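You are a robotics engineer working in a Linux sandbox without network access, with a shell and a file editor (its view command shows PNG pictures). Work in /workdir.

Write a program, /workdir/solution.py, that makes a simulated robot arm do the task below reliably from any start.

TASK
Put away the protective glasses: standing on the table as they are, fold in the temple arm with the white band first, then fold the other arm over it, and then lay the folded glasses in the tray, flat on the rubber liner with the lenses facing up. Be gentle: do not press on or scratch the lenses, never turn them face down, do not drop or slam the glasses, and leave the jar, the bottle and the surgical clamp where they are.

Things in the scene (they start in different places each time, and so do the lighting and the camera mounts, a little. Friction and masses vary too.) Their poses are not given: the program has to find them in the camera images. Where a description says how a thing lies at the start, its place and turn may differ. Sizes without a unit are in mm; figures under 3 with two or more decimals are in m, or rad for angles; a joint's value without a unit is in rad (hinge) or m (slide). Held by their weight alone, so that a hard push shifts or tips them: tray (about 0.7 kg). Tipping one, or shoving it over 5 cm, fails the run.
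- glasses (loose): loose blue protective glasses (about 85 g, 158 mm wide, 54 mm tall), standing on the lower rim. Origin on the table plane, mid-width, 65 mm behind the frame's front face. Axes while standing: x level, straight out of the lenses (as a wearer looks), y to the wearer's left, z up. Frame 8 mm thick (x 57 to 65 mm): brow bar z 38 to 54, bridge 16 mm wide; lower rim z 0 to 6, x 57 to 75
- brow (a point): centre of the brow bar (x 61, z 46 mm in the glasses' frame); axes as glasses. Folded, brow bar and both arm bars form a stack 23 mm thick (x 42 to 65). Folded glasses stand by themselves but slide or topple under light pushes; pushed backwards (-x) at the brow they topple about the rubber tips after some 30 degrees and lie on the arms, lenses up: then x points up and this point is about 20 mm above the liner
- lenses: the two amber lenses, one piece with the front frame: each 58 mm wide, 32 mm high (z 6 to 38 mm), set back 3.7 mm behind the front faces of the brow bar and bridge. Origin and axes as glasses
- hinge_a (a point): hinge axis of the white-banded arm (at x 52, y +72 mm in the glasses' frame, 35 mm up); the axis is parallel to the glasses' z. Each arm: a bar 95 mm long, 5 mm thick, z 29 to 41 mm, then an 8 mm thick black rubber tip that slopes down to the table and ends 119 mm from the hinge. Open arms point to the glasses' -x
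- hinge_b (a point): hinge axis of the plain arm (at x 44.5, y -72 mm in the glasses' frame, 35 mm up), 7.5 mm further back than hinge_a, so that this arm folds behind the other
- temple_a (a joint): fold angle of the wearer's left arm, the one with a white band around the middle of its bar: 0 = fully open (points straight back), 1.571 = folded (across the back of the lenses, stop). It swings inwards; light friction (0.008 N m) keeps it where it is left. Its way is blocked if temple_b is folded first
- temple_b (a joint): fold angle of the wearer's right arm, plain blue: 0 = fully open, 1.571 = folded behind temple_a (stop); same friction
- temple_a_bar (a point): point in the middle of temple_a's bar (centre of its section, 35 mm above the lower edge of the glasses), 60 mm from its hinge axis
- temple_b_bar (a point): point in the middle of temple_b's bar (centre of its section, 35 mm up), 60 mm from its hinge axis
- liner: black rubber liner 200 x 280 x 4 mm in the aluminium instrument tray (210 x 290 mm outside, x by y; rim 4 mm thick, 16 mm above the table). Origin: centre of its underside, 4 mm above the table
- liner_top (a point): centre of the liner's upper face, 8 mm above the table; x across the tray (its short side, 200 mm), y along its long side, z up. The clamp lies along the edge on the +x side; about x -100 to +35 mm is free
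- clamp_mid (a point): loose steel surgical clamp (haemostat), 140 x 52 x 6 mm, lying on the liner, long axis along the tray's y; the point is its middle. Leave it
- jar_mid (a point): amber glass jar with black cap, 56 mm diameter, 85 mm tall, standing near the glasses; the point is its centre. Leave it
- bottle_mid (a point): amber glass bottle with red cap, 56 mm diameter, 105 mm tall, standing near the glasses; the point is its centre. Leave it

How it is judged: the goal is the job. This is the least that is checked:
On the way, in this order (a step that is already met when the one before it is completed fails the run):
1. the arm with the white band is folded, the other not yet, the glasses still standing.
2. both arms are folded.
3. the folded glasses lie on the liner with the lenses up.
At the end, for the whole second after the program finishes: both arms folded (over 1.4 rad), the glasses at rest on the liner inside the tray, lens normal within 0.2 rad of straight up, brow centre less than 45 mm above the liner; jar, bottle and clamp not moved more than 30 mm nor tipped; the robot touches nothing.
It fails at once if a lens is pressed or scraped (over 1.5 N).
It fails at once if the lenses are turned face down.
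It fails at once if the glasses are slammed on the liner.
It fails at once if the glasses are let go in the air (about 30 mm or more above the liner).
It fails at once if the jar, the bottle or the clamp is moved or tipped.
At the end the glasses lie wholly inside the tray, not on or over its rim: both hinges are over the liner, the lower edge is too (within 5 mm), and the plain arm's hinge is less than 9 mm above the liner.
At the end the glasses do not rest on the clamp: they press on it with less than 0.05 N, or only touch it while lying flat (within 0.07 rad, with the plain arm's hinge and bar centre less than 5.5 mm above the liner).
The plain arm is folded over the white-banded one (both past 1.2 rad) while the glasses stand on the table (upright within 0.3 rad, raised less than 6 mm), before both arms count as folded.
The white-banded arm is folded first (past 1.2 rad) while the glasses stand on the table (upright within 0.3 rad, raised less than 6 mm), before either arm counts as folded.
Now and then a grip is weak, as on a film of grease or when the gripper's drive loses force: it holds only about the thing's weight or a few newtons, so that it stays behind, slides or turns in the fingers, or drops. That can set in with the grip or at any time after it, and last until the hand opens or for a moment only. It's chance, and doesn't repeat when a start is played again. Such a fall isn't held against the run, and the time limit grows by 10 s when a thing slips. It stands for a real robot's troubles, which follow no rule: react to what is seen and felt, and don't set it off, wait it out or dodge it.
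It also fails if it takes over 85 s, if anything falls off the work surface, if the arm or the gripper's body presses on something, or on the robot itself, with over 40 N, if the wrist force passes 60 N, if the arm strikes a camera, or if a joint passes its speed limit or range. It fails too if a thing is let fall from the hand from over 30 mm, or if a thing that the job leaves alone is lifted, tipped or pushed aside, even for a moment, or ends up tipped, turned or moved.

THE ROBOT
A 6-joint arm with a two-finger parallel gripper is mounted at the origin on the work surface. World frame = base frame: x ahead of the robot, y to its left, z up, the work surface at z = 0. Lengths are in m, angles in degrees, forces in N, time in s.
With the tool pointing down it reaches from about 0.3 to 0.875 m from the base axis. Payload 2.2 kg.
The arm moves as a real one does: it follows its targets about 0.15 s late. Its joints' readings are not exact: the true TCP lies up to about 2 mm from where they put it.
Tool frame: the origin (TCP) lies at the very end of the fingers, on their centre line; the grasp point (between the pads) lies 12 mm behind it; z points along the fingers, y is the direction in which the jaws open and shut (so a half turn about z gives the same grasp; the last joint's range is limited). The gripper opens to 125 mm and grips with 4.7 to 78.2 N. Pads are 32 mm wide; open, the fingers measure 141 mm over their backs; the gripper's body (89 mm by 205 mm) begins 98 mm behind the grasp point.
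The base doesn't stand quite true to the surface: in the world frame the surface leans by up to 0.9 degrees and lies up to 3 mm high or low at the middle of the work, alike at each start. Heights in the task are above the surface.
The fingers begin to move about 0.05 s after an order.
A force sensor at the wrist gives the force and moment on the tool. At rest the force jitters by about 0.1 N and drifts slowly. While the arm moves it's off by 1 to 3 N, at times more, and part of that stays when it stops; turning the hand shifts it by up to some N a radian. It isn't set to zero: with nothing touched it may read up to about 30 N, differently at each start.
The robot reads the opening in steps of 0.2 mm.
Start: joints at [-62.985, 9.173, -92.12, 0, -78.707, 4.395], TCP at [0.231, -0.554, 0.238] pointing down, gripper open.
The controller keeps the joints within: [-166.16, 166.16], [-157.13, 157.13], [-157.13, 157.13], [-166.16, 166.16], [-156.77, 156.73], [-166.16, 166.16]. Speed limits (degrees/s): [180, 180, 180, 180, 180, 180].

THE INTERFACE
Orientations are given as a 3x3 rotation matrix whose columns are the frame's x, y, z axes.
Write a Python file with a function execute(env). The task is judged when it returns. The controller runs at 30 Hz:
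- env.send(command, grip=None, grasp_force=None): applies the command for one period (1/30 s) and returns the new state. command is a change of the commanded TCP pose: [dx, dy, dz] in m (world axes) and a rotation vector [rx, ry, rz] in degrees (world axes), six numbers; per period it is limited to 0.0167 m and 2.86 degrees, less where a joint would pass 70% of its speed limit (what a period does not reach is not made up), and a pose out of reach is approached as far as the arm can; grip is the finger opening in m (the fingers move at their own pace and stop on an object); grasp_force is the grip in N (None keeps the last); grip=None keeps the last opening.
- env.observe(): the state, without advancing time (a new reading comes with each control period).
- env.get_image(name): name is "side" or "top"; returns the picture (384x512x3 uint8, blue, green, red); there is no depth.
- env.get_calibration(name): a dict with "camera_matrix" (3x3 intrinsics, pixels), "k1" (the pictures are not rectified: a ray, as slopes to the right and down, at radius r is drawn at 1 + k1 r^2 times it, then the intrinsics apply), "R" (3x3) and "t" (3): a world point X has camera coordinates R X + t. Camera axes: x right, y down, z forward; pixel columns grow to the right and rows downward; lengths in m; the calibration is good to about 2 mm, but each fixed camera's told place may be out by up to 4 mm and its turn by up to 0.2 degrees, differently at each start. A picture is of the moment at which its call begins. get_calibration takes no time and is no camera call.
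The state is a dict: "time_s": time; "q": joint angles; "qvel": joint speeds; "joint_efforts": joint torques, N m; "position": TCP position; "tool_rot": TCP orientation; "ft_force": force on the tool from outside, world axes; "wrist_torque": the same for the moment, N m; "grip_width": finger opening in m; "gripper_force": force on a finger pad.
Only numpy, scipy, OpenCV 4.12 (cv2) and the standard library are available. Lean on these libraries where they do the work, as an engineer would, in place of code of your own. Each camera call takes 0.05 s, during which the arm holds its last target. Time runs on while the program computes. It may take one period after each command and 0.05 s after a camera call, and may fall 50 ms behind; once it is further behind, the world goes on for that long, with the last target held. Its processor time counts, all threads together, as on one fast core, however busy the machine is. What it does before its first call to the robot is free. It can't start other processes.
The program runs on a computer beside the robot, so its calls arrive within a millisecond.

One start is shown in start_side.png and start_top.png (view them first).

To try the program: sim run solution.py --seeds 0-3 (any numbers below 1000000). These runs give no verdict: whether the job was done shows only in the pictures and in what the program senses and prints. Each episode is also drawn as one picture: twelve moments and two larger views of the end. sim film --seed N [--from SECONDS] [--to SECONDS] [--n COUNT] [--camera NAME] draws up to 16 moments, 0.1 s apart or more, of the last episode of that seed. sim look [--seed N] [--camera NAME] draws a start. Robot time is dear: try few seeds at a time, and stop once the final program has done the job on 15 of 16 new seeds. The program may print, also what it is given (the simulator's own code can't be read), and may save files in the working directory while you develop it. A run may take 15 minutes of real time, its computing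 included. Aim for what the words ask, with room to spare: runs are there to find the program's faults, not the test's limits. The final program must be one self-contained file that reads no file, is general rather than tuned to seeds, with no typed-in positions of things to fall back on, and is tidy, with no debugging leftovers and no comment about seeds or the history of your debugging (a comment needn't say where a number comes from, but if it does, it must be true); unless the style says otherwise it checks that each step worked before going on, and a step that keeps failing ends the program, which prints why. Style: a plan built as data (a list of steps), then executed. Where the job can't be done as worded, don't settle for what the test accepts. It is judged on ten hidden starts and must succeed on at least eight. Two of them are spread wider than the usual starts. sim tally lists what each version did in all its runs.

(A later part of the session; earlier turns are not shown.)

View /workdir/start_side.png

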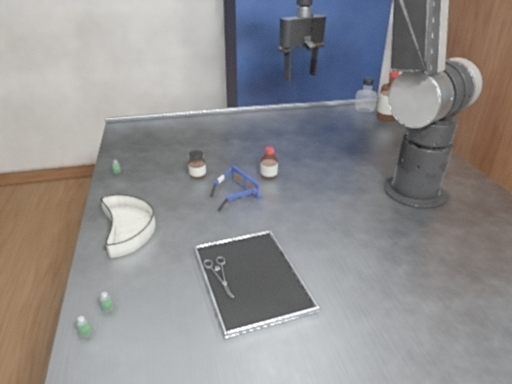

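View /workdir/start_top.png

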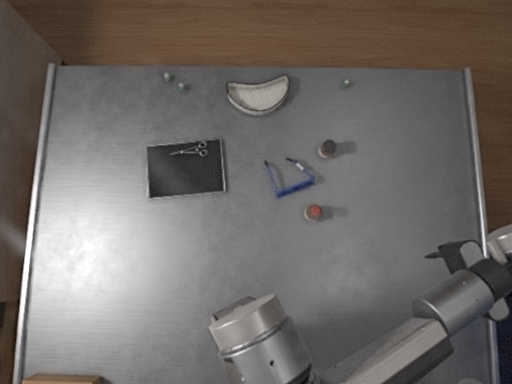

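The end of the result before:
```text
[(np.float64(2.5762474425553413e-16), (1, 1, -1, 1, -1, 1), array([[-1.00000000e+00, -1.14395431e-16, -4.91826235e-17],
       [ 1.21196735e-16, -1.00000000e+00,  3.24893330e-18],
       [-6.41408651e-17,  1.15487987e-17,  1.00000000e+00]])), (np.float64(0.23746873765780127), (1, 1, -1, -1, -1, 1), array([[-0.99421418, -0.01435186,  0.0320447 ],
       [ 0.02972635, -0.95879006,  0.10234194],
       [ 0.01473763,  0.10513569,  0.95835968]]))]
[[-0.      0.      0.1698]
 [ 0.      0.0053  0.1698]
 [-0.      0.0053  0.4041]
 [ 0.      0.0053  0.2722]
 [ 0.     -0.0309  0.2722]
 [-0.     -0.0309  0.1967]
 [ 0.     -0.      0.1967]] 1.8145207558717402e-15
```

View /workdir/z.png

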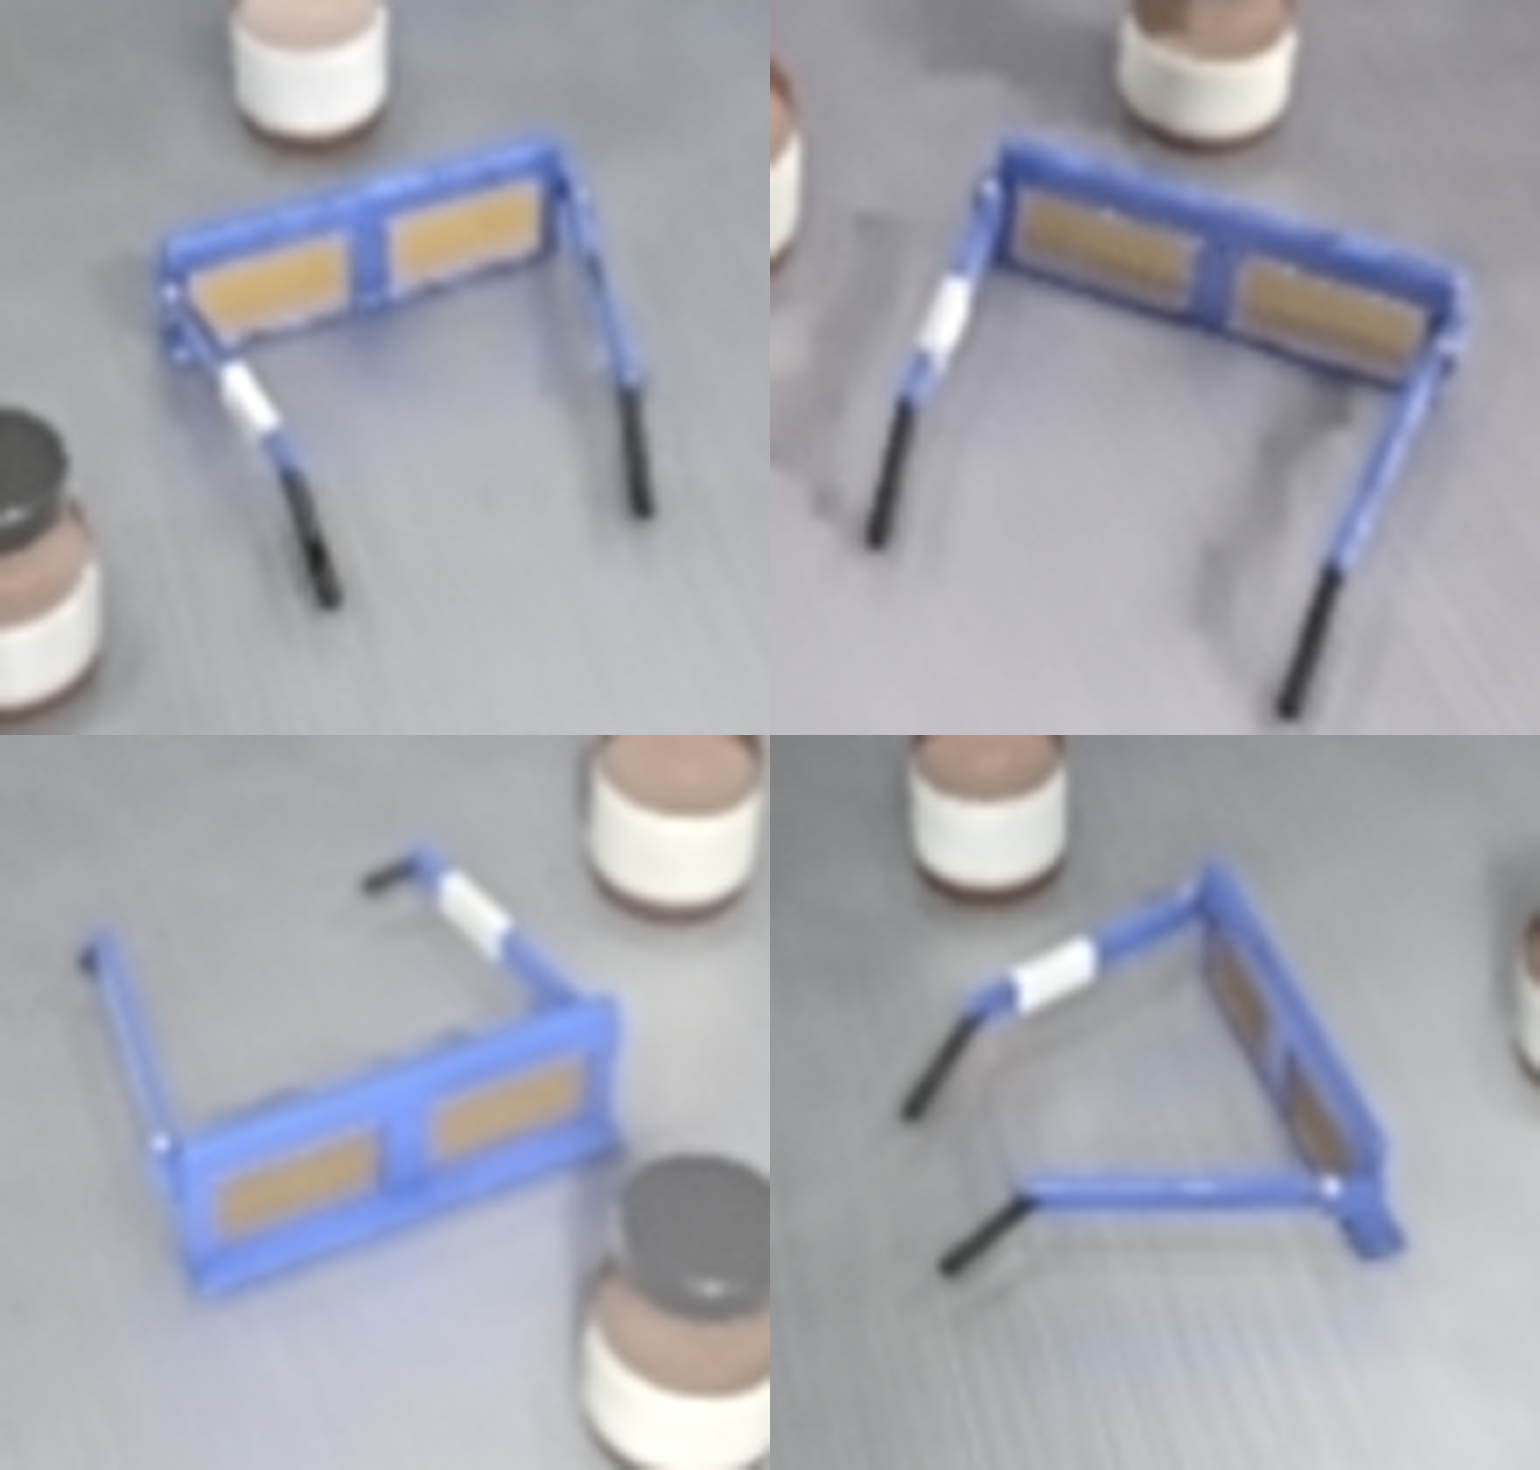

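```bash
cd /workdir; mkdir -p src; cat > src/a_head.py <<'E'
"""Fold the protective glasses and lay them in the tray, lenses up.

Each temple arm is swept shut with the closed fingers. The folded glasses are
carried upright and low, stood on the liner, tipped back about their rubber tips
between the fingers, and lowered on one finger until they lie on their arms.

Lengths are in m and angles in rad. The plan is the list PLAN at the end.
"""
import itertools
from dataclasses import dataclass, replace
from typing import Callable, Optional

import cv2
import numpy as np
from scipy.optimize import least_squares, minimize
from scipy.spatial.transform import Rotation

cv2.setNumThreads(1)

MM = 1e-3
DEG = np.pi / 180
UP = np.array([0.0, 0.0, 1.0])

# Glasses, in their own frame.
HINGE = {"a": np.array([52, 72, 0]) * MM, "b": np.array([44.5, -72, 0]) * MM}
FOLD_SENSE = {"a": 1, "b": -1}      # +1: folds anticlockwise seen from above
FOLD_STOP = np.pi / 2
STACK_X, STACK_THICKNESS = 53.5 * MM, 23 * MM
BROW_BACK, BROW_FRONT, HEIGHT, HALF_WIDTH = 57 * MM, 65 * MM, 54 * MM, 79 * MM
BACK_X, RIM_FRONT = 41 * MM, 75 * MM

# Tray, jar and bottle.
LINER_HALF = np.array([100, 140]) * MM
TRAY_HALF = np.array([105, 145]) * MM
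LINER_TOP = 8 * MM
VESSEL_RADIUS, JAR_HEIGHT, BOTTLE_HEIGHT = 28 * MM, 85 * MM, 105 * MM

# Fingers.
FINGER_THICKNESS, FINGER_HALF_WIDTH = 8 * MM, 16 * MM


class StepFailed(Exception):
    """A step did not reach its aim; the message says why."""


def turn(axis, angle):
    """Rotation matrix about the x, y or z axis."""
    c, s = np.cos(angle), np.sin(angle)
    return np.array({"x": [[1, 0, 0], [0, c, -s], [0, s, c]],
                     "y": [[c, 0, s], [0, 1, 0], [-s, 0, c]],
                     "z": [[c, -s, 0], [s, c, 0], [0, 0, 1]]}[axis])


def wrap(angle):
    return (angle + np.pi) % (2 * np.pi) - np.pi


def at_height(point, z):
    return np.array([point[0], point[1], z])


def box(xs, ys, zs):
    """Corners of a box whose limits are given in mm."""
    return np.array(list(itertools.product(xs, ys, zs)), float) * MM


def rectangle_distance(points, centre, yaw, half):
    """Distance in plan from points to turned rectangles (arguments broadcast)."""
    d = points[..., :2] - centre[..., :2]
    c, s = np.cos(yaw), np.sin(yaw)
    u = np.abs(c * d[..., 0] + s * d[..., 1]) - half[0]
    v = np.abs(c * d[..., 1] - s * d[..., 0]) - half[1]
    return np.hypot(np.maximum(u, 0), np.maximum(v, 0)) + np.minimum(np.maximum(u, v), 0)


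E
cat > src/b_vision.py <<'E'
# ---------------------------------------------------------------- perception

class View:
    """One camera's picture with its calibration."""

    def __init__(self, calibration, image):
        self.image = image.astype(np.float32)
        self.K, self.k1 = np.asarray(calibration["camera_matrix"]), calibration["k1"]
        self.R, self.t = np.asarray(calibration["R"]), np.asarray(calibration["t"])
        self.position = -self.R.T @ self.t
        blue = np.clip(self.image[..., 0] - self.image[..., 2] + 100, 0, 255)
        self.blueness = blue - cv2.medianBlur(np.rint(blue).astype(np.uint8), 41)
        self.brightness = np.log(self.image.mean(axis=2) + 10)

    def project(self, points):
        c = points @ self.R.T + self.t
        ray = c[..., :2] / c[..., 2:]
        ray = ray * (1 + self.k1 * (ray ** 2).sum(axis=-1, keepdims=True))
        return ray * np.diag(self.K)[:2] + self.K[:2, 2]

    def on_plane(self, pixel, z):
        """The point at height z that is seen at a pixel."""
        ray = cv2.undistortPoints(np.array([[pixel]], float), self.K, np.array([self.k1, 0, 0, 0]))
        direction = self.R.T @ np.append(ray.ravel(), 1)
        return self.position + direction * (z - self.position[2]) / direction[2]

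    def sample(self, channel, points):
        """Values of a picture channel at a 2-D array of world points."""
        pixels = self.project(points).astype(np.float32)
        return cv2.remap(channel, pixels, None, cv2.INTER_LINEAR, borderMode=cv2.BORDER_REPLICATE)


def grid(xs, ys, z=0.0):
    x, y = np.meshgrid(xs, ys, indexing="ij")
    return np.dstack([x, y, np.full_like(x, z)])


def circle(radius, z, count=12):
    a = np.linspace(0, 2 * np.pi, count, endpoint=False)
    return np.column_stack([radius * np.cos(a), radius * np.sin(a), np.full(count, z)])


@dataclass(frozen=True)
class Tray:
    centre: np.ndarray      # on the table plane
    yaw: float              # its x axis points to the clamp's side
    free_to: float          # the liner is free of the clamp up to this x

    def world(self, x, y):
        return self.centre + turn("z", self.yaw) @ [x, y, 0]

    def local(self, points):
        return (points - self.centre) @ turn("z", self.yaw)


def find_tray(top):
    """Find the liner as a dark rectangle of known size, then the clamp on it."""
    cell = 5 * MM
    xs, ys = np.arange(0.15, 1.0, cell), np.arange(-0.65, 0.65, cell)
    plan = top.sample(top.brightness, grid(xs, ys, LINER_TOP))
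    reach = 38
    offsets = grid(*[np.arange(-reach, reach + 1) * cell] * 2)
    best = (-np.inf,)
    for yaw in np.arange(-90, 90, 5) * DEG:
        edge = rectangle_distance(offsets, np.zeros(2), yaw, LINER_HALF)
        template = (np.sign(edge) * (np.abs(edge) < 20 * MM)).astype(np.float32)
        _, score, _, (j, i) = cv2.minMaxLoc(cv2.matchTemplate(plan, template, cv2.TM_CCOEFF))
        best = max(best, (score, xs[i + reach], ys[j + reach], yaw))

    along = np.linspace(-0.9, 0.9, 30)
    outline = np.array([p for a in along for p in ((1, a), (-1, a), (a, 1), (a, -1))])

    def step_at_edge(pose):
        def band(widths):
            flat = np.array([outline * (LINER_HALF + w * MM) for w in widths])
            points = np.dstack([flat, np.full(flat.shape[:2], 14 * MM)])
            return top.sample(top.brightness, points @ turn("z", pose[2]).T + at_height(pose, 0))
        return band((-6, -4, -2)).mean() - band((2, 4, 6)).mean()

    start = np.array(best[1:])
    fit = minimize(step_at_edge, start, method="Nelder-Mead", options=dict(
        xatol=3e-4, fatol=1e-3, initial_simplex=start + np.vstack([np.zeros(3), np.diag([4e-3, 4e-3, 0.03])])))
    if fit.fun > -0.25:
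        raise StepFailed("the tray is not in view")
    centre, yaw = at_height(fit.x, 0), fit.x[2]

    inside = grid(np.arange(-90, 91, 2) * MM, np.arange(-126, 127, 2) * MM, LINER_TOP + 3 * MM)
    patch = top.sample(top.brightness, inside @ turn("z", yaw).T + centre)
    steel = cv2.morphologyEx(patch, cv2.MORPH_TOPHAT, np.ones((13, 13)))
    clamp_x = inside[steel > max(0.35, 0.5 * steel.max()), 0]
    if len(clamp_x) < 20:
        raise StepFailed("the clamp is not seen in the tray")
    if np.median(clamp_x) < 0:
        yaw, clamp_x = yaw + np.pi, -clamp_x
    return Tray(centre, yaw, min(35 * MM, np.percentile(clamp_x, 2) - 4 * MM))


def find_vessels(top, side, near, tray):
    """Centres of the jar and the bottle, from their caps, amber glass and white labels."""
    def best_place(score):
        centre = at_height(near, 0)
        for span, step in ((0.3, 6 * MM), (9 * MM, 1 * MM)):
            ticks = np.arange(-span, span + step / 2, step)
            places = (centre + grid(ticks, ticks)).reshape(-1, 1, 3)
            off_tray = rectangle_distance(places[:, 0], tray.centre, tray.yaw, TRAY_HALF) > 20 * MM
            scores = np.where(off_tray, score(places), -np.inf)
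            centre = places[np.argmax(scores), 0]
        return centre, scores.max()

    def mean(view, channel, points):
        return view.sample(channel, points).mean(axis=1)

    def disc(radius, z):
        return np.vstack([circle(radius, z, 8), circle(radius / 2, z, 4)])

    red = (top.image[..., 2] - top.image[..., 1]) / (top.image[..., 2] + 20)
    amber = (side.image[..., 2] - side.image[..., 0]) / (side.image[..., 2] + 20)
    facing = at_height(side.position - near, 0)
    facing *= VESSEL_RADIUS / np.linalg.norm(facing)

    def jar_score(places):
        cap = mean(top, top.brightness, places + disc(17 * MM, JAR_HEIGHT - 3 * MM))
        around = np.percentile(top.sample(top.brightness, places + circle(32 * MM, JAR_HEIGHT)), 25, axis=1)
        label = mean(side, side.brightness, places + facing + circle(4 * MM, 25 * MM, 4))
        cap_side = mean(side, side.brightness, places + circle(10 * MM, JAR_HEIGHT - 4 * MM, 4))
        glass = mean(side, amber, places + 0.8 * facing + circle(4 * MM, 56 * MM, 4))
        return around - cap + 0.3 * np.clip(label - cap_side, 0, 0.7) + np.clip(glass, 0, 0.2)

    bottle, redness = best_place(lambda p: mean(top, red, p + disc(12 * MM, BOTTLE_HEIGHT - 5 * MM)))
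    jar, darkness = best_place(jar_score)
    if redness < 0.2 or darkness < 0.4:
        raise StepFailed("the jar or the bottle is not in view")
    return np.array([jar, bottle])


@dataclass(frozen=True)
class Glasses:
    """Pose and fold angles of the glasses. Pitch is 0 standing and -pi/2 lenses up."""
    centre: np.ndarray      # where the point MIDDLE is
    yaw: float
    pitch: float
    roll: float
    a: float
    b: float
    misfit: float = 0.0     # share of the blue in the pictures that the pose leaves unexplained

    MIDDLE = np.array([STACK_X, 0, HEIGHT / 2])

    @property
    def rotation(self):
        return turn("z", self.yaw) @ turn("x", self.roll) @ turn("y", self.pitch)

    def world(self, points):
        return (np.asarray(points) - self.MIDDLE) @ self.rotation.T + self.centre

    def fold(self, arm):
        return getattr(self, arm)

    @property
    def standing(self):
        return self.rotation[2, 2] > np.cos(0.35)

    @property
    def lenses_up(self):
        return self.rotation[2, 0] > np.cos(0.5)


# The model that is drawn over the pictures: boxes, and whether each is blue.
FRAME_PARTS = [(box((57, 65), (-79, 79), (38, 54)), 1), (box((57, 75), (-79, 79), (0, 6)), 1),
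               (box((57, 65), (-8, 8), (6, 38)), 1),
               (box((57, 65), (66, 79), (6, 38)), 1), (box((57, 65), (-79, -66), (6, 38)), 1),
               (box((59, 61), (8, 66), (7, 37)), 0), (box((59, 61), (-66, -8), (7, 37)), 0),
               (box((49, 57), (69, 77), (29, 41)), 1), (box((42, 57), (-77, -69), (29, 41)), 1)]
ARM_PARTS = {arm: [(box((-far, -near), (-2.5, 2.5), (29, 41)), blue) for near, far, blue in spans]
             for arm, spans in (("a", ((0, 46, 1), (46, 78, 0), (78, 95, 1))), ("b", ((0, 95, 1),)))}
PART_IS_BLUE = [blue for _, blue in FRAME_PARTS + ARM_PARTS["a"] + ARM_PARTS["b"]]
# Pitch and height of the point MIDDLE over the surface, for each way of resting.
POSTURES = {"standing": (0.0, HEIGHT / 2),
            "lenses up": (-np.pi / 2, STACK_X - BACK_X),
            "lenses down": (80 * DEG, 17 * MM)}


def arm_frame(arm, angle):
    """Rotation of a temple arm in the glasses' frame; the arm lies along its -x."""
    return turn("z", FOLD_SENSE[arm] * angle)


def part_corners(glasses):
    parts = [corners for corners, _ in FRAME_PARTS]
    for arm in "ab":
        frame = arm_frame(arm, glasses.fold(arm))
        parts += [corners @ frame.T + HINGE[arm] for corners, _ in ARM_PARTS[arm]]
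    return np.array(parts)


class Patch:
    """The part of a view around the glasses, to be compared with the drawn model."""
    FINE = 4

    def __init__(self, view, centre, vessels):
        self.view = view
        pixels = view.project(np.vstack([at_height(centre, 0) + circle(0.125, z) for z in (0, 0.06)]))
        size = view.image.shape[1::-1]
        self.origin = np.clip(pixels.min(axis=0), 0, np.subtract(size, 8)).astype(int)
        end = np.clip(pixels.max(axis=0), self.origin + 8, size).astype(int)
        self.size = tuple(end - self.origin)
        self.visible = np.ones(self.size[::-1], np.float32)
        for vessel, height in zip(vessels, (JAR_HEIGHT, BOTTLE_HEIGHT)):
            if np.linalg.norm(vessel - view.position) < np.linalg.norm(at_height(centre, 0) - view.position):
                body = vessel + np.vstack([circle(32 * MM, 0), circle(32 * MM, 0.06), circle(24 * MM, height)])
                outline = np.rint(view.project(body) - self.origin).astype(np.int32)
                cv2.fillConvexPoly(self.visible, cv2.convexHull(outline), 0)
        blue = view.blueness[self.origin[1]:end[1], self.origin[0]:end[0]]
        blue = np.maximum(blue - 4, 0) * self.visible
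        self.blue = np.minimum(blue, 0.8 * np.percentile(blue, 99.5))

    def draw(self, glasses, shift):
        corners = part_corners(glasses)
        pixels = self.view.project(glasses.world(corners)) + shift - self.origin
        fixed = np.rint(((pixels + 0.5) * self.FINE - 0.5) * 16).astype(np.int32)
        in_front = glasses.rotation[:, 0] @ (self.view.position - glasses.centre)
        canvas = np.zeros(np.multiply(self.size[::-1], self.FINE), np.uint8)
        for i in np.argsort(corners[..., 0].mean(axis=1) * np.sign(in_front)):
            cv2.fillConvexPoly(canvas, cv2.convexHull(fixed[i]), 255 * PART_IS_BLUE[i], cv2.LINE_8, 4)
        return cv2.resize(canvas, self.size, interpolation=cv2.INTER_AREA).astype(np.float32)

    def residual(self, glasses, shift=0.0, blur=0.0):
        """Seen minus drawn blue, scaled so that an empty drawing leaves a norm of 1."""
        drawn = cv2.GaussianBlur(self.draw(glasses, shift), (0, 0), 0.8) * self.visible
        seen = self.blue
        if blur:
            drawn, seen = (cv2.GaussianBlur(m, (0, 0), blur)[::2, ::2] for m in (drawn, seen))
        drawn, seen = drawn.ravel(), seen.ravel()
        gain = (drawn @ seen) / (drawn @ drawn + 1e-6)
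        return (seen - gain * drawn) / (np.linalg.norm(seen) + 1e-6)


def refine(patches, guess, blur, rounds, slack):
    """Fit the model to the patches. Each picture may shift by its calibration error;
    slack scales how far height, pitch and roll may leave those of the guess."""
    units = np.array([4 * MM, 4 * MM, 3 * MM, 0.05, 0.05, 0.05, 0.06, 0.06] + [1.0] * 2 * len(patches))
    stiffness = np.array([0, 0, 0.01 / slack, 0, 0.1 / slack, 0.1 / slack, 0.002, 0.002]
                         + [0.01] * 2 * len(patches))

    def model(x):
        d = x * units
        return Glasses(guess.centre + d[:3], guess.yaw + d[3], guess.pitch + d[4], guess.roll + d[5],
                       guess.a + d[6], guess.b + d[7])

    def residual(x):
        glasses, shifts = model(x), x[8:].reshape(-1, 2)
        beyond_stops = [max(0, -f, f - FOLD_STOP) for f in (glasses.a, glasses.b)]
        return np.concatenate([p.residual(glasses, s, blur) for p, s in zip(patches, shifts)]
                              + [x * stiffness, beyond_stops])

    def jacobian(x):
        return np.column_stack([residual(x + h) - residual(x - h) for h in 0.3 * np.eye(len(x))]) / 0.6

    fit = least_squares(residual, np.zeros(len(units)), jacobian, method="lm", x_scale=1.0,
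                        max_nfev=rounds, ftol=3e-3)
    return replace(model(fit.x), misfit=2 * fit.cost / len(patches))


def blue_blob(top):
    """Middle of the largest patch of blue within the robot's reach."""
    mask = (cv2.GaussianBlur(top.blueness, (0, 0), 1) > 12).astype(np.uint8)
    count, labels = cv2.connectedComponents(cv2.dilate(mask, np.ones((9, 9))))
    blobs = []
    for label in range(1, count):
        rows, columns = np.nonzero((labels == label) & (mask > 0))
        weights = np.maximum(top.blueness[rows, columns], 1)
        point = top.on_plane([np.average(c, weights=weights) for c in (columns, rows)], HEIGHT / 2)
        if point[0] > 0.1 and 0.25 < np.hypot(*point[:2]) < 0.95 and len(rows) > 60:
            blobs.append((weights.sum(), tuple(point)))
    if not blobs:
        raise StepFailed("the glasses are not in view")
    return np.array(max(blobs)[1])


def find_glasses(top, side, vessels, tray, folds, postures):
    """Fit the glasses, trying every heading with the given fold angles and postures."""
    blob = blue_blob(top)
    patches = [Patch(view, blob, vessels) for view in (top, side)]
    floor = LINER_TOP * (rectangle_distance(blob, tray.centre, tray.yaw, LINER_HALF) < 0)
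    seen = cv2.moments(patches[0].blue)
    guesses = []
    for posture, (a, b), yaw in itertools.product(postures, folds, np.arange(-180, 180, 12) * DEG):
        pitch, height = POSTURES[posture]
        guess = Glasses(at_height(blob, floor + height), yaw, pitch, 0.0, a, b)
        drawn = cv2.moments(patches[0].draw(guess, 0.0))
        seen_at, drawn_at = (top.on_plane(patches[0].origin + np.array([m["m10"], m["m01"]]) / m["m00"], 0)
                             for m in (seen, drawn))
        guess = replace(guess, centre=guess.centre + seen_at - drawn_at)
        misfit = sum((p.residual(guess, blur=1.5) ** 2).sum() for p in patches)
        guesses.append(replace(guess, misfit=misfit))
    rivals = []
    for guess in sorted(guesses, key=lambda g: g.misfit):
        if len(rivals) < 2 * len(postures) and all(
                g.pitch != guess.pitch or abs(wrap(g.yaw - guess.yaw)) > 1 for g in rivals):
            rivals.append(guess)
    slack = 1 if len(postures) == 1 else 5
    rough = [refine(patches, g, 1.2, 4, slack) for g in rivals]
    best = refine(patches, min(rough, key=lambda g: g.misfit), 0, 6, slack)
    if best.misfit > 0.4:
        raise StepFailed("the glasses' shape does not fit the pictures")
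    return best


E
cat src/a_head.py src/b_vision.py > vis.py; cat > tv.py <<'E'
import os;os.environ['OPENBLAS_NUM_THREADS']='1'
import pickle,time,sys,vis
from vis import *
np.set_printoptions(precision=1,suppress=True,linewidth=170)
def overlay(V,g,ves,tray):
    o=[]
    for v in V:
        c=v.project(g.centre).astype(int)-50;c=np.maximum(c,0);S=5
        im=cv2.resize(v.image[c[1]:c[1]+100,c[0]:c[0]+100].astype('uint8'),(500,500),interpolation=cv2.INTER_CUBIC)
        f=lambda P:np.rint((v.project(P)-c+.5)*S-.5).astype(np.int32)
        for p in g.world(part_corners(g)):cv2.polylines(im,[cv2.convexHull(f(p))],True,(0,255,255),1)
        for x,h in zip(ves,(.085,.105)):
            cv2.polylines(im,[f(x+circle(.028,0)),f(x+circle(.016,h))],True,(0,255,0),1)
        o.append(im)
    return np.hstack(o)
if __name__=='__main__':
  O=[];T=[]
  for i in range(12):
    d=pickle.load(open(f'data/s{i}.pkl','rb'));t0=time.process_time()
    top,side=(View(d[n]['cal'],np.mean(d[n]['im'][:2],0)) for n in('top','side'))
    tray=find_tray(top);ves=find_vessels(top,side,blue_blob(top),tray);t1=time.process_time()
    g=find_glasses(top,side,ves,tray,[(.1,.1),(.5,.1)],['standing']);t2=time.process_time()
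    loc=(ves-g.centre)@g.rotation+g.MIDDLE
    g1=[refine([Patch(v,g.centre,ves)],replace(g,centre=at_height(g.centre,.027),roll=0,pitch=0),0,8,.01) for v in(top,side)]
    print(i,'t%.2f %.2f'%(t1-t0,t2-t1),tray.centre[:2]*1e3,round(tray.yaw/DEG),round(tray.free_to*1e3),'G',g.centre*1e3,np.array([g.yaw,g.pitch,g.roll,g.a,g.b])/DEG,round(g.misfit,3),loc[:,:2].ravel().round(3)*1e3,[(x.centre-g.centre)[:2]*1e3 for x in g1],np.array([(g1[0].yaw-g1[1].yaw)/DEG]))
    O.append(overlay((top,side),g,ves,tray))
    P=grid(np.arange(-.13,.13,.001),np.arange(-.17,.17,.001),.012)@turn('z',tray.yaw).T+tray.centre
    im=top.sample(top.image,P).astype('uint8');cv2.rectangle(im,(30,30),(310,230),(0,255,0));cv2.line(im,(0,130+int(tray.free_to*1e3)),(340,130+int(tray.free_to*1e3)),(0,0,255));T.append(im)
  cv2.imwrite('z.png',np.vstack([np.hstack(O[i:i+2]) for i in(0,4,8)]))
  cv2.imwrite('z2.png',np.vstack([np.hstack(T[i:i+4]) for i in(0,4,8)]))
E
python3 tv.py
```

View /workdir/z.png

View /workdir/z2.png

```text
0 t0.12 0.20 [ 468.4 -172.6] 7 35 G [596.  230.7  12.2] [-82.4  -2.1  -0.4   2.8  12.7] 0.147 [-51. 152. 170. -24.] [array([-14.6,  24.6]), array([-9. , -2.5])] [0.4]
1 t0.10 0.17 [646.2 275.1] -2 35 G [ 565.4 -283.6   12.6] [-84.5   2.4   1.2   8.2   9.2] 0.2 [158. -57.   8. 130.] [array([-33.9,  -7.4]), array([-35.3,   9. ])] [5.1]
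2 t0.10 0.19 [ 448.6 -308. ] -13 35 G [536.6 292.8  21.3] [-175.2   -0.8    0.7   17.4   18. ] 0.074 [178.  -5.   4. 157.] [array([2.7, 1.8]), array([3.9, 4.6])] [0.8]
3 t0.10 0.16 [542.8 317.4] -9 35 G [563.1 -68.8  37. ] [-156.    -0.4    2.7   33.3    6.8] 0.102 [  1. 158. 174.  21.] [array([12. ,  3.6]), array([ 7.8, -1.8])] [0.8]
4 t0.10 0.19 [ 645.7 -237.6] -9 35 G [553.3 230.   15.4] [15.2 -4.1 -0.6 33.5 11.9] 0.168 [173. -35.  13. 157.] [array([ 19. , -16.8]), array([-1.8,  0.2])] [0.5]
5 t0.10 0.17 [441.6 305.4] -13 35 G [544.1 -74.4  29.6] [121.1  -2.9   0.9  28.2  17.3] 0.158 [ 32. 174. 175.  25.] [array([  8.9, -14.2]), array([-15.1,  32.9])] [1.]
6 t0.10 0.21 [ 555.9 -222.2] -5 35 G [442.7 402.   25.7] [-129.7    0.3    1.     4.1    4.3] 0.096 [174.  41.  35. 165.] [array([-0.6, -1.4]), array([-3.2, -2.1])] [1.4]
7 t0.10 0.17 [544.6 260.9] 9 35 G [626.6 -90.3  33.7] [27.2 -2.1  0.9 11.9  3. ] 0.333 [-49. 128. 149.  -9.] [array([  6.8, -15.9]), array([-0.3,  3.1])] [-7.7]
8 t0.10 0.20 [ 548.1 -234.5] -4 35 G [543.7 284.4  32.2] [67.6 -7.3 -0.6  5.3  5.7] 0.151 [-38. 161. 168.   9.] [array([15.9,  6.4]), array([0.2, 0.1])] [-0.6]
9 t0.10 0.17 [559.2 293.5] 12 35 G [ 542.2 -217.    20.9] [57.4 -5.8 -2.4 28.3 16.1] 0.131 [153.  -6.  -0. 174.] [array([-11.7, -18. ]), array([-12.6,  -1.8])] [1.]
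10 t0.10 0.20 [ 575.4 -352.3] 10 35 G [527.4 211.   16.4] [-88.5  -1.5  -0.2  30.4   5. ] 0.13 [167. -43.   1. 155.] [array([-4.6, 30.3]), array([6.1, 2.2])] [0.5]
11 t0.10 0.22 [ 416.4 -230.9] -10 35 G [533.6 370.8  17.9] [98.4 -5.7 -0.7  5.  11.6] 0.132 [170.  39. -24. 168.] [array([-6.2,  5.3]), array([-6. ,  4.1])] [0.2]
```

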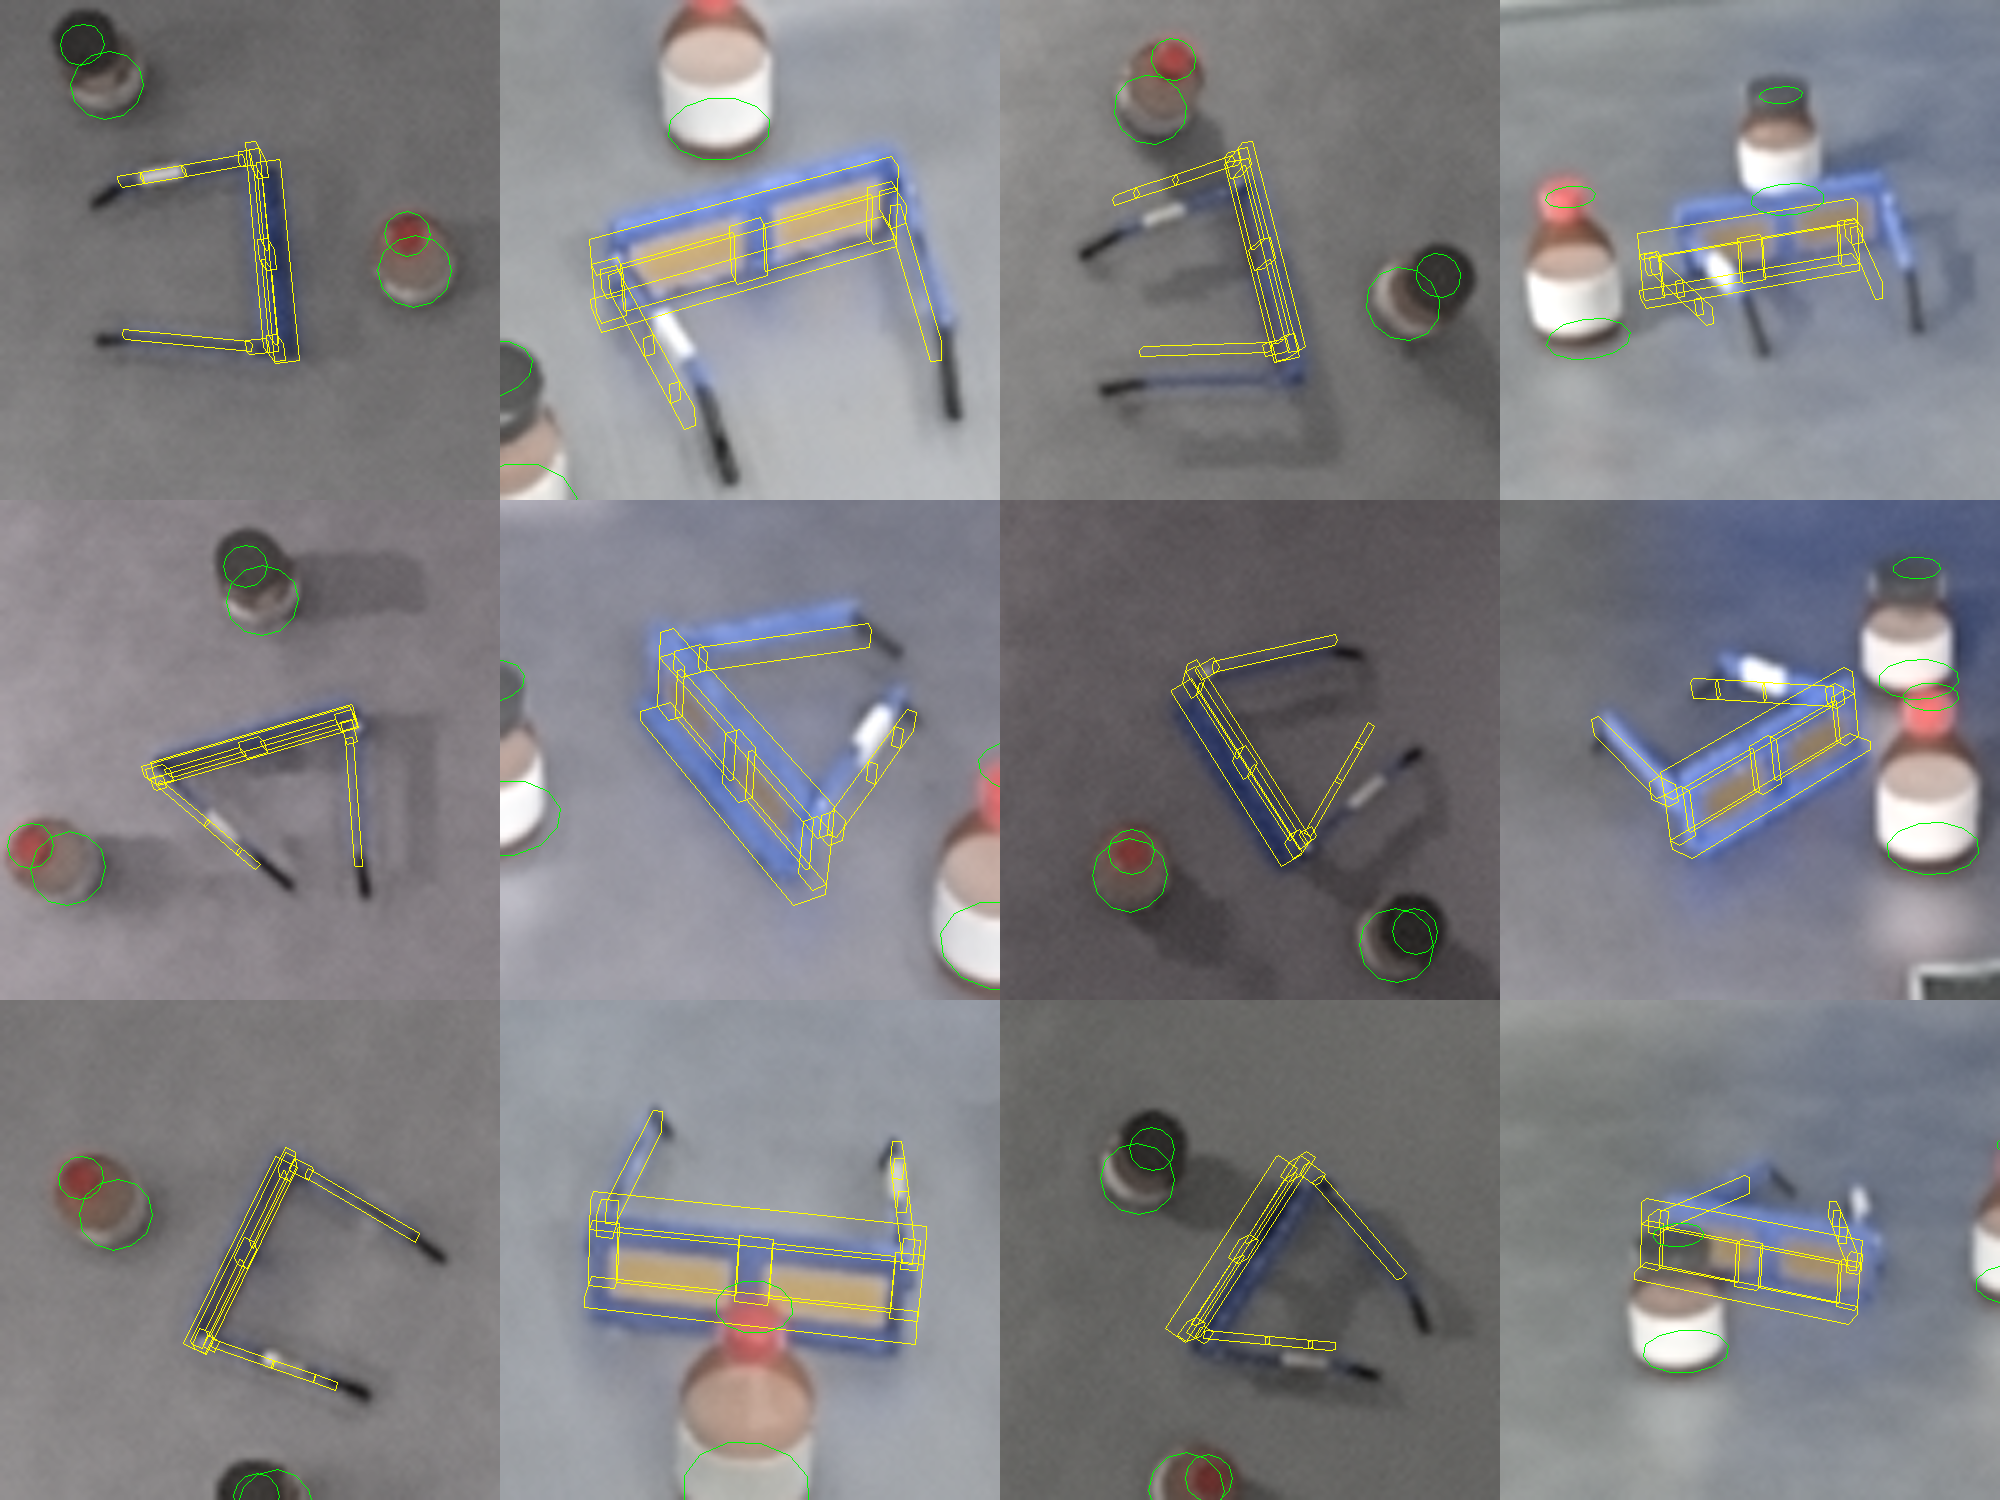

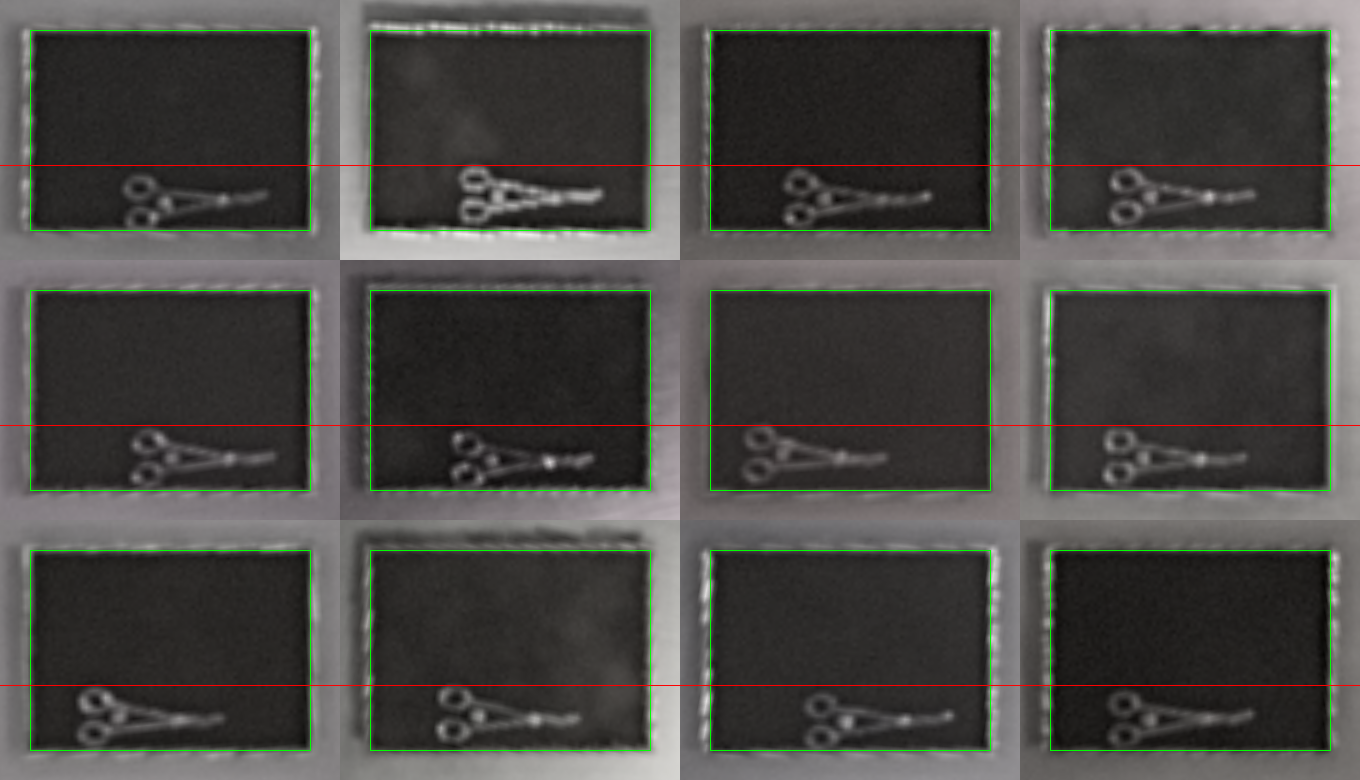

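```bash
cd /workdir; python3 - <<'E'
s=open('src/b_vision.py').read()
i=s.index('def refine(');j=s.index('def blue_blob')
s=s[:i]+'''def refine(patches, guess, blur, rounds, slack):
    """Fit the model's angles and its place in each picture, then triangulate that place.
    slack scales how far height, pitch and roll may leave those of the guess."""
    stiffness = np.array([0, 0.1 / slack, 0.1 / slack, 0.002, 0.002])

    def model(x):
        yaw, pitch, roll, a, b = 0.05 * x[:5] + (guess.yaw, guess.pitch, guess.roll, guess.a, guess.b)
        return Glasses(guess.centre, yaw, pitch, roll, a, b)

    def residual(x):
        glasses, shifts = model(x), x[5:].reshape(-1, 2)
        beyond_stops = [max(0, -f, f - FOLD_STOP) for f in (glasses.a, glasses.b)]
        return np.concatenate([p.residual(glasses, s, blur) for p, s in zip(patches, shifts)]
                              + [x[:5] * stiffness, beyond_stops])

    def jacobian(x):
        return np.column_stack([residual(x + h) - residual(x - h) for h in 0.4 * np.eye(len(x))]) / 0.8

    fit = least_squares(residual, np.zeros(5 + 2 * len(patches)), jacobian, method="lm", x_scale=1.0,
                        max_nfev=rounds, ftol=2e-3)
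    pixels_per_mm = [(p.view.project(guess.centre + MM * np.eye(3)) - p.view.project(guess.centre)).T
                     for p in patches]
    move = np.linalg.lstsq(np.vstack(pixels_per_mm + [UP * 0.3 / slack]), np.append(fit.x[5:], 0))[0]
    return replace(model(fit.x), centre=guess.centre + move * MM, misfit=2 * fit.cost / len(patches))


'''+s[j:]
open('src/b_vision.py','w').write(s)
E
cat src/a_head.py src/b_vision.py > vis.py;python3 tv.py
```

View /workdir/z.png

```text
0 t0.11 0.14 [ 468.4 -172.6] 7 35 G [590.9 231.4  25. ] [-82.1  -2.4  -0.3   3.8  13.4] 0.144 [-49. 157. 170. -20.] [array([-0.1, -1.2]), array([0.6, 3.7])] [-0.]
1 t0.11 0.14 [646.2 275.1] -2 35 G [ 540.1 -281.5   30.7] [-85.5  -0.8   0.3   9.2   9.3] 0.18 [162. -30.   8. 154.] [array([0.2, 0.7]), array([ -1.3, -11.6])] [1.3]
2 t0.10 0.17 [ 448.6 -308. ] -13 35 G [536.8 294.9  24.6] [-175.4   -1.1    0.6   17.4   18.2] 0.074 [179.  -2.   3. 159.] [array([-0.2, -2.3]), array([1. , 4.2])] [1.]
3 t0.11 0.13 [542.8 317.4] -9 35 G [562.7 -71.4  27.7] [-156.3   -1.1    2.1   32.6    6.9] 0.099 [ -2. 156. 172.  20.] [array([-0.1,  0.2]), array([ 0.2, -1.2])] [1.]
4 t0.11 0.15 [ 645.7 -237.6] -9 35 G [559.6 226.2  25.4] [15.4 -2.9 -0.4 32.8 12.5] 0.174 [168. -30.   8. 163.] [array([-2.1, -1. ]), array([0.7, 3.7])] [0.2]
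5 t0.11 0.14 [441.6 305.4] -13 35 G [537.4 -72.   27.4] [121.4  -3.1   0.5   9.5  18.2] 0.129 [ 28. 170. 169.  20.] [array([-1. ,  0.4]), array([ 1.1, -0.7])] [1.2]
6 t0.10 0.17 [ 555.9 -222.2] -5 35 G [442.7 397.1  22.7] [-129.6   -0.5    1.1    3.8    3.9] 0.095 [170.  38.  31. 162.] [array([ 0.5, -3.1]), array([2.3, 5.3])] [1.2]
7 t0.10 0.13 [544.6 260.9] 9 35 G [ 621.1 -129.    27.7] [31.  -2.8 -1.2  5.6 11.5] 0.138 [-15. 166. 173.  16.] [array([-0.9,  1. ]), array([ 0.4, -1.1])] [-0.1]
8 t0.10 0.15 [ 548.1 -234.5] -4 35 G [548.5 288.1  27.2] [67.6 -7.4 -0.7  4.9  5.7] 0.148 [-43. 164. 163.  12.] [array([ 0.2, -0.7]), array([-0.7, -1.3])] [-0.3]
9 t0.10 0.13 [559.2 293.5] 12 35 G [ 526.8 -226.7   25.1] [57.3 -4.7 -1.9 29.5 16.5] 0.13 [170. -13.  15. 166.] [array([ 0.1, -0.6]), array([0.2, 5.2])] [0.7]
10 t0.11 0.17 [ 575.4 -352.3] 10 35 G [526.  218.9  24.2] [-88.5  -1.   -0.2  30.1   5.9] 0.13 [175. -42.   9. 156.] [array([-3.3, -0.3]), array([2.4, 4. ])] [0.2]
11 t0.10 0.18 [ 416.4 -230.9] -10 35 G [531.3 372.7  23.3] [98.4 -5.6 -0.7  5.2 12.3] 0.134 [168.  38. -27. 166.] [array([-7. ,  0.5]), array([3.3, 2.9])] [0.5]
```

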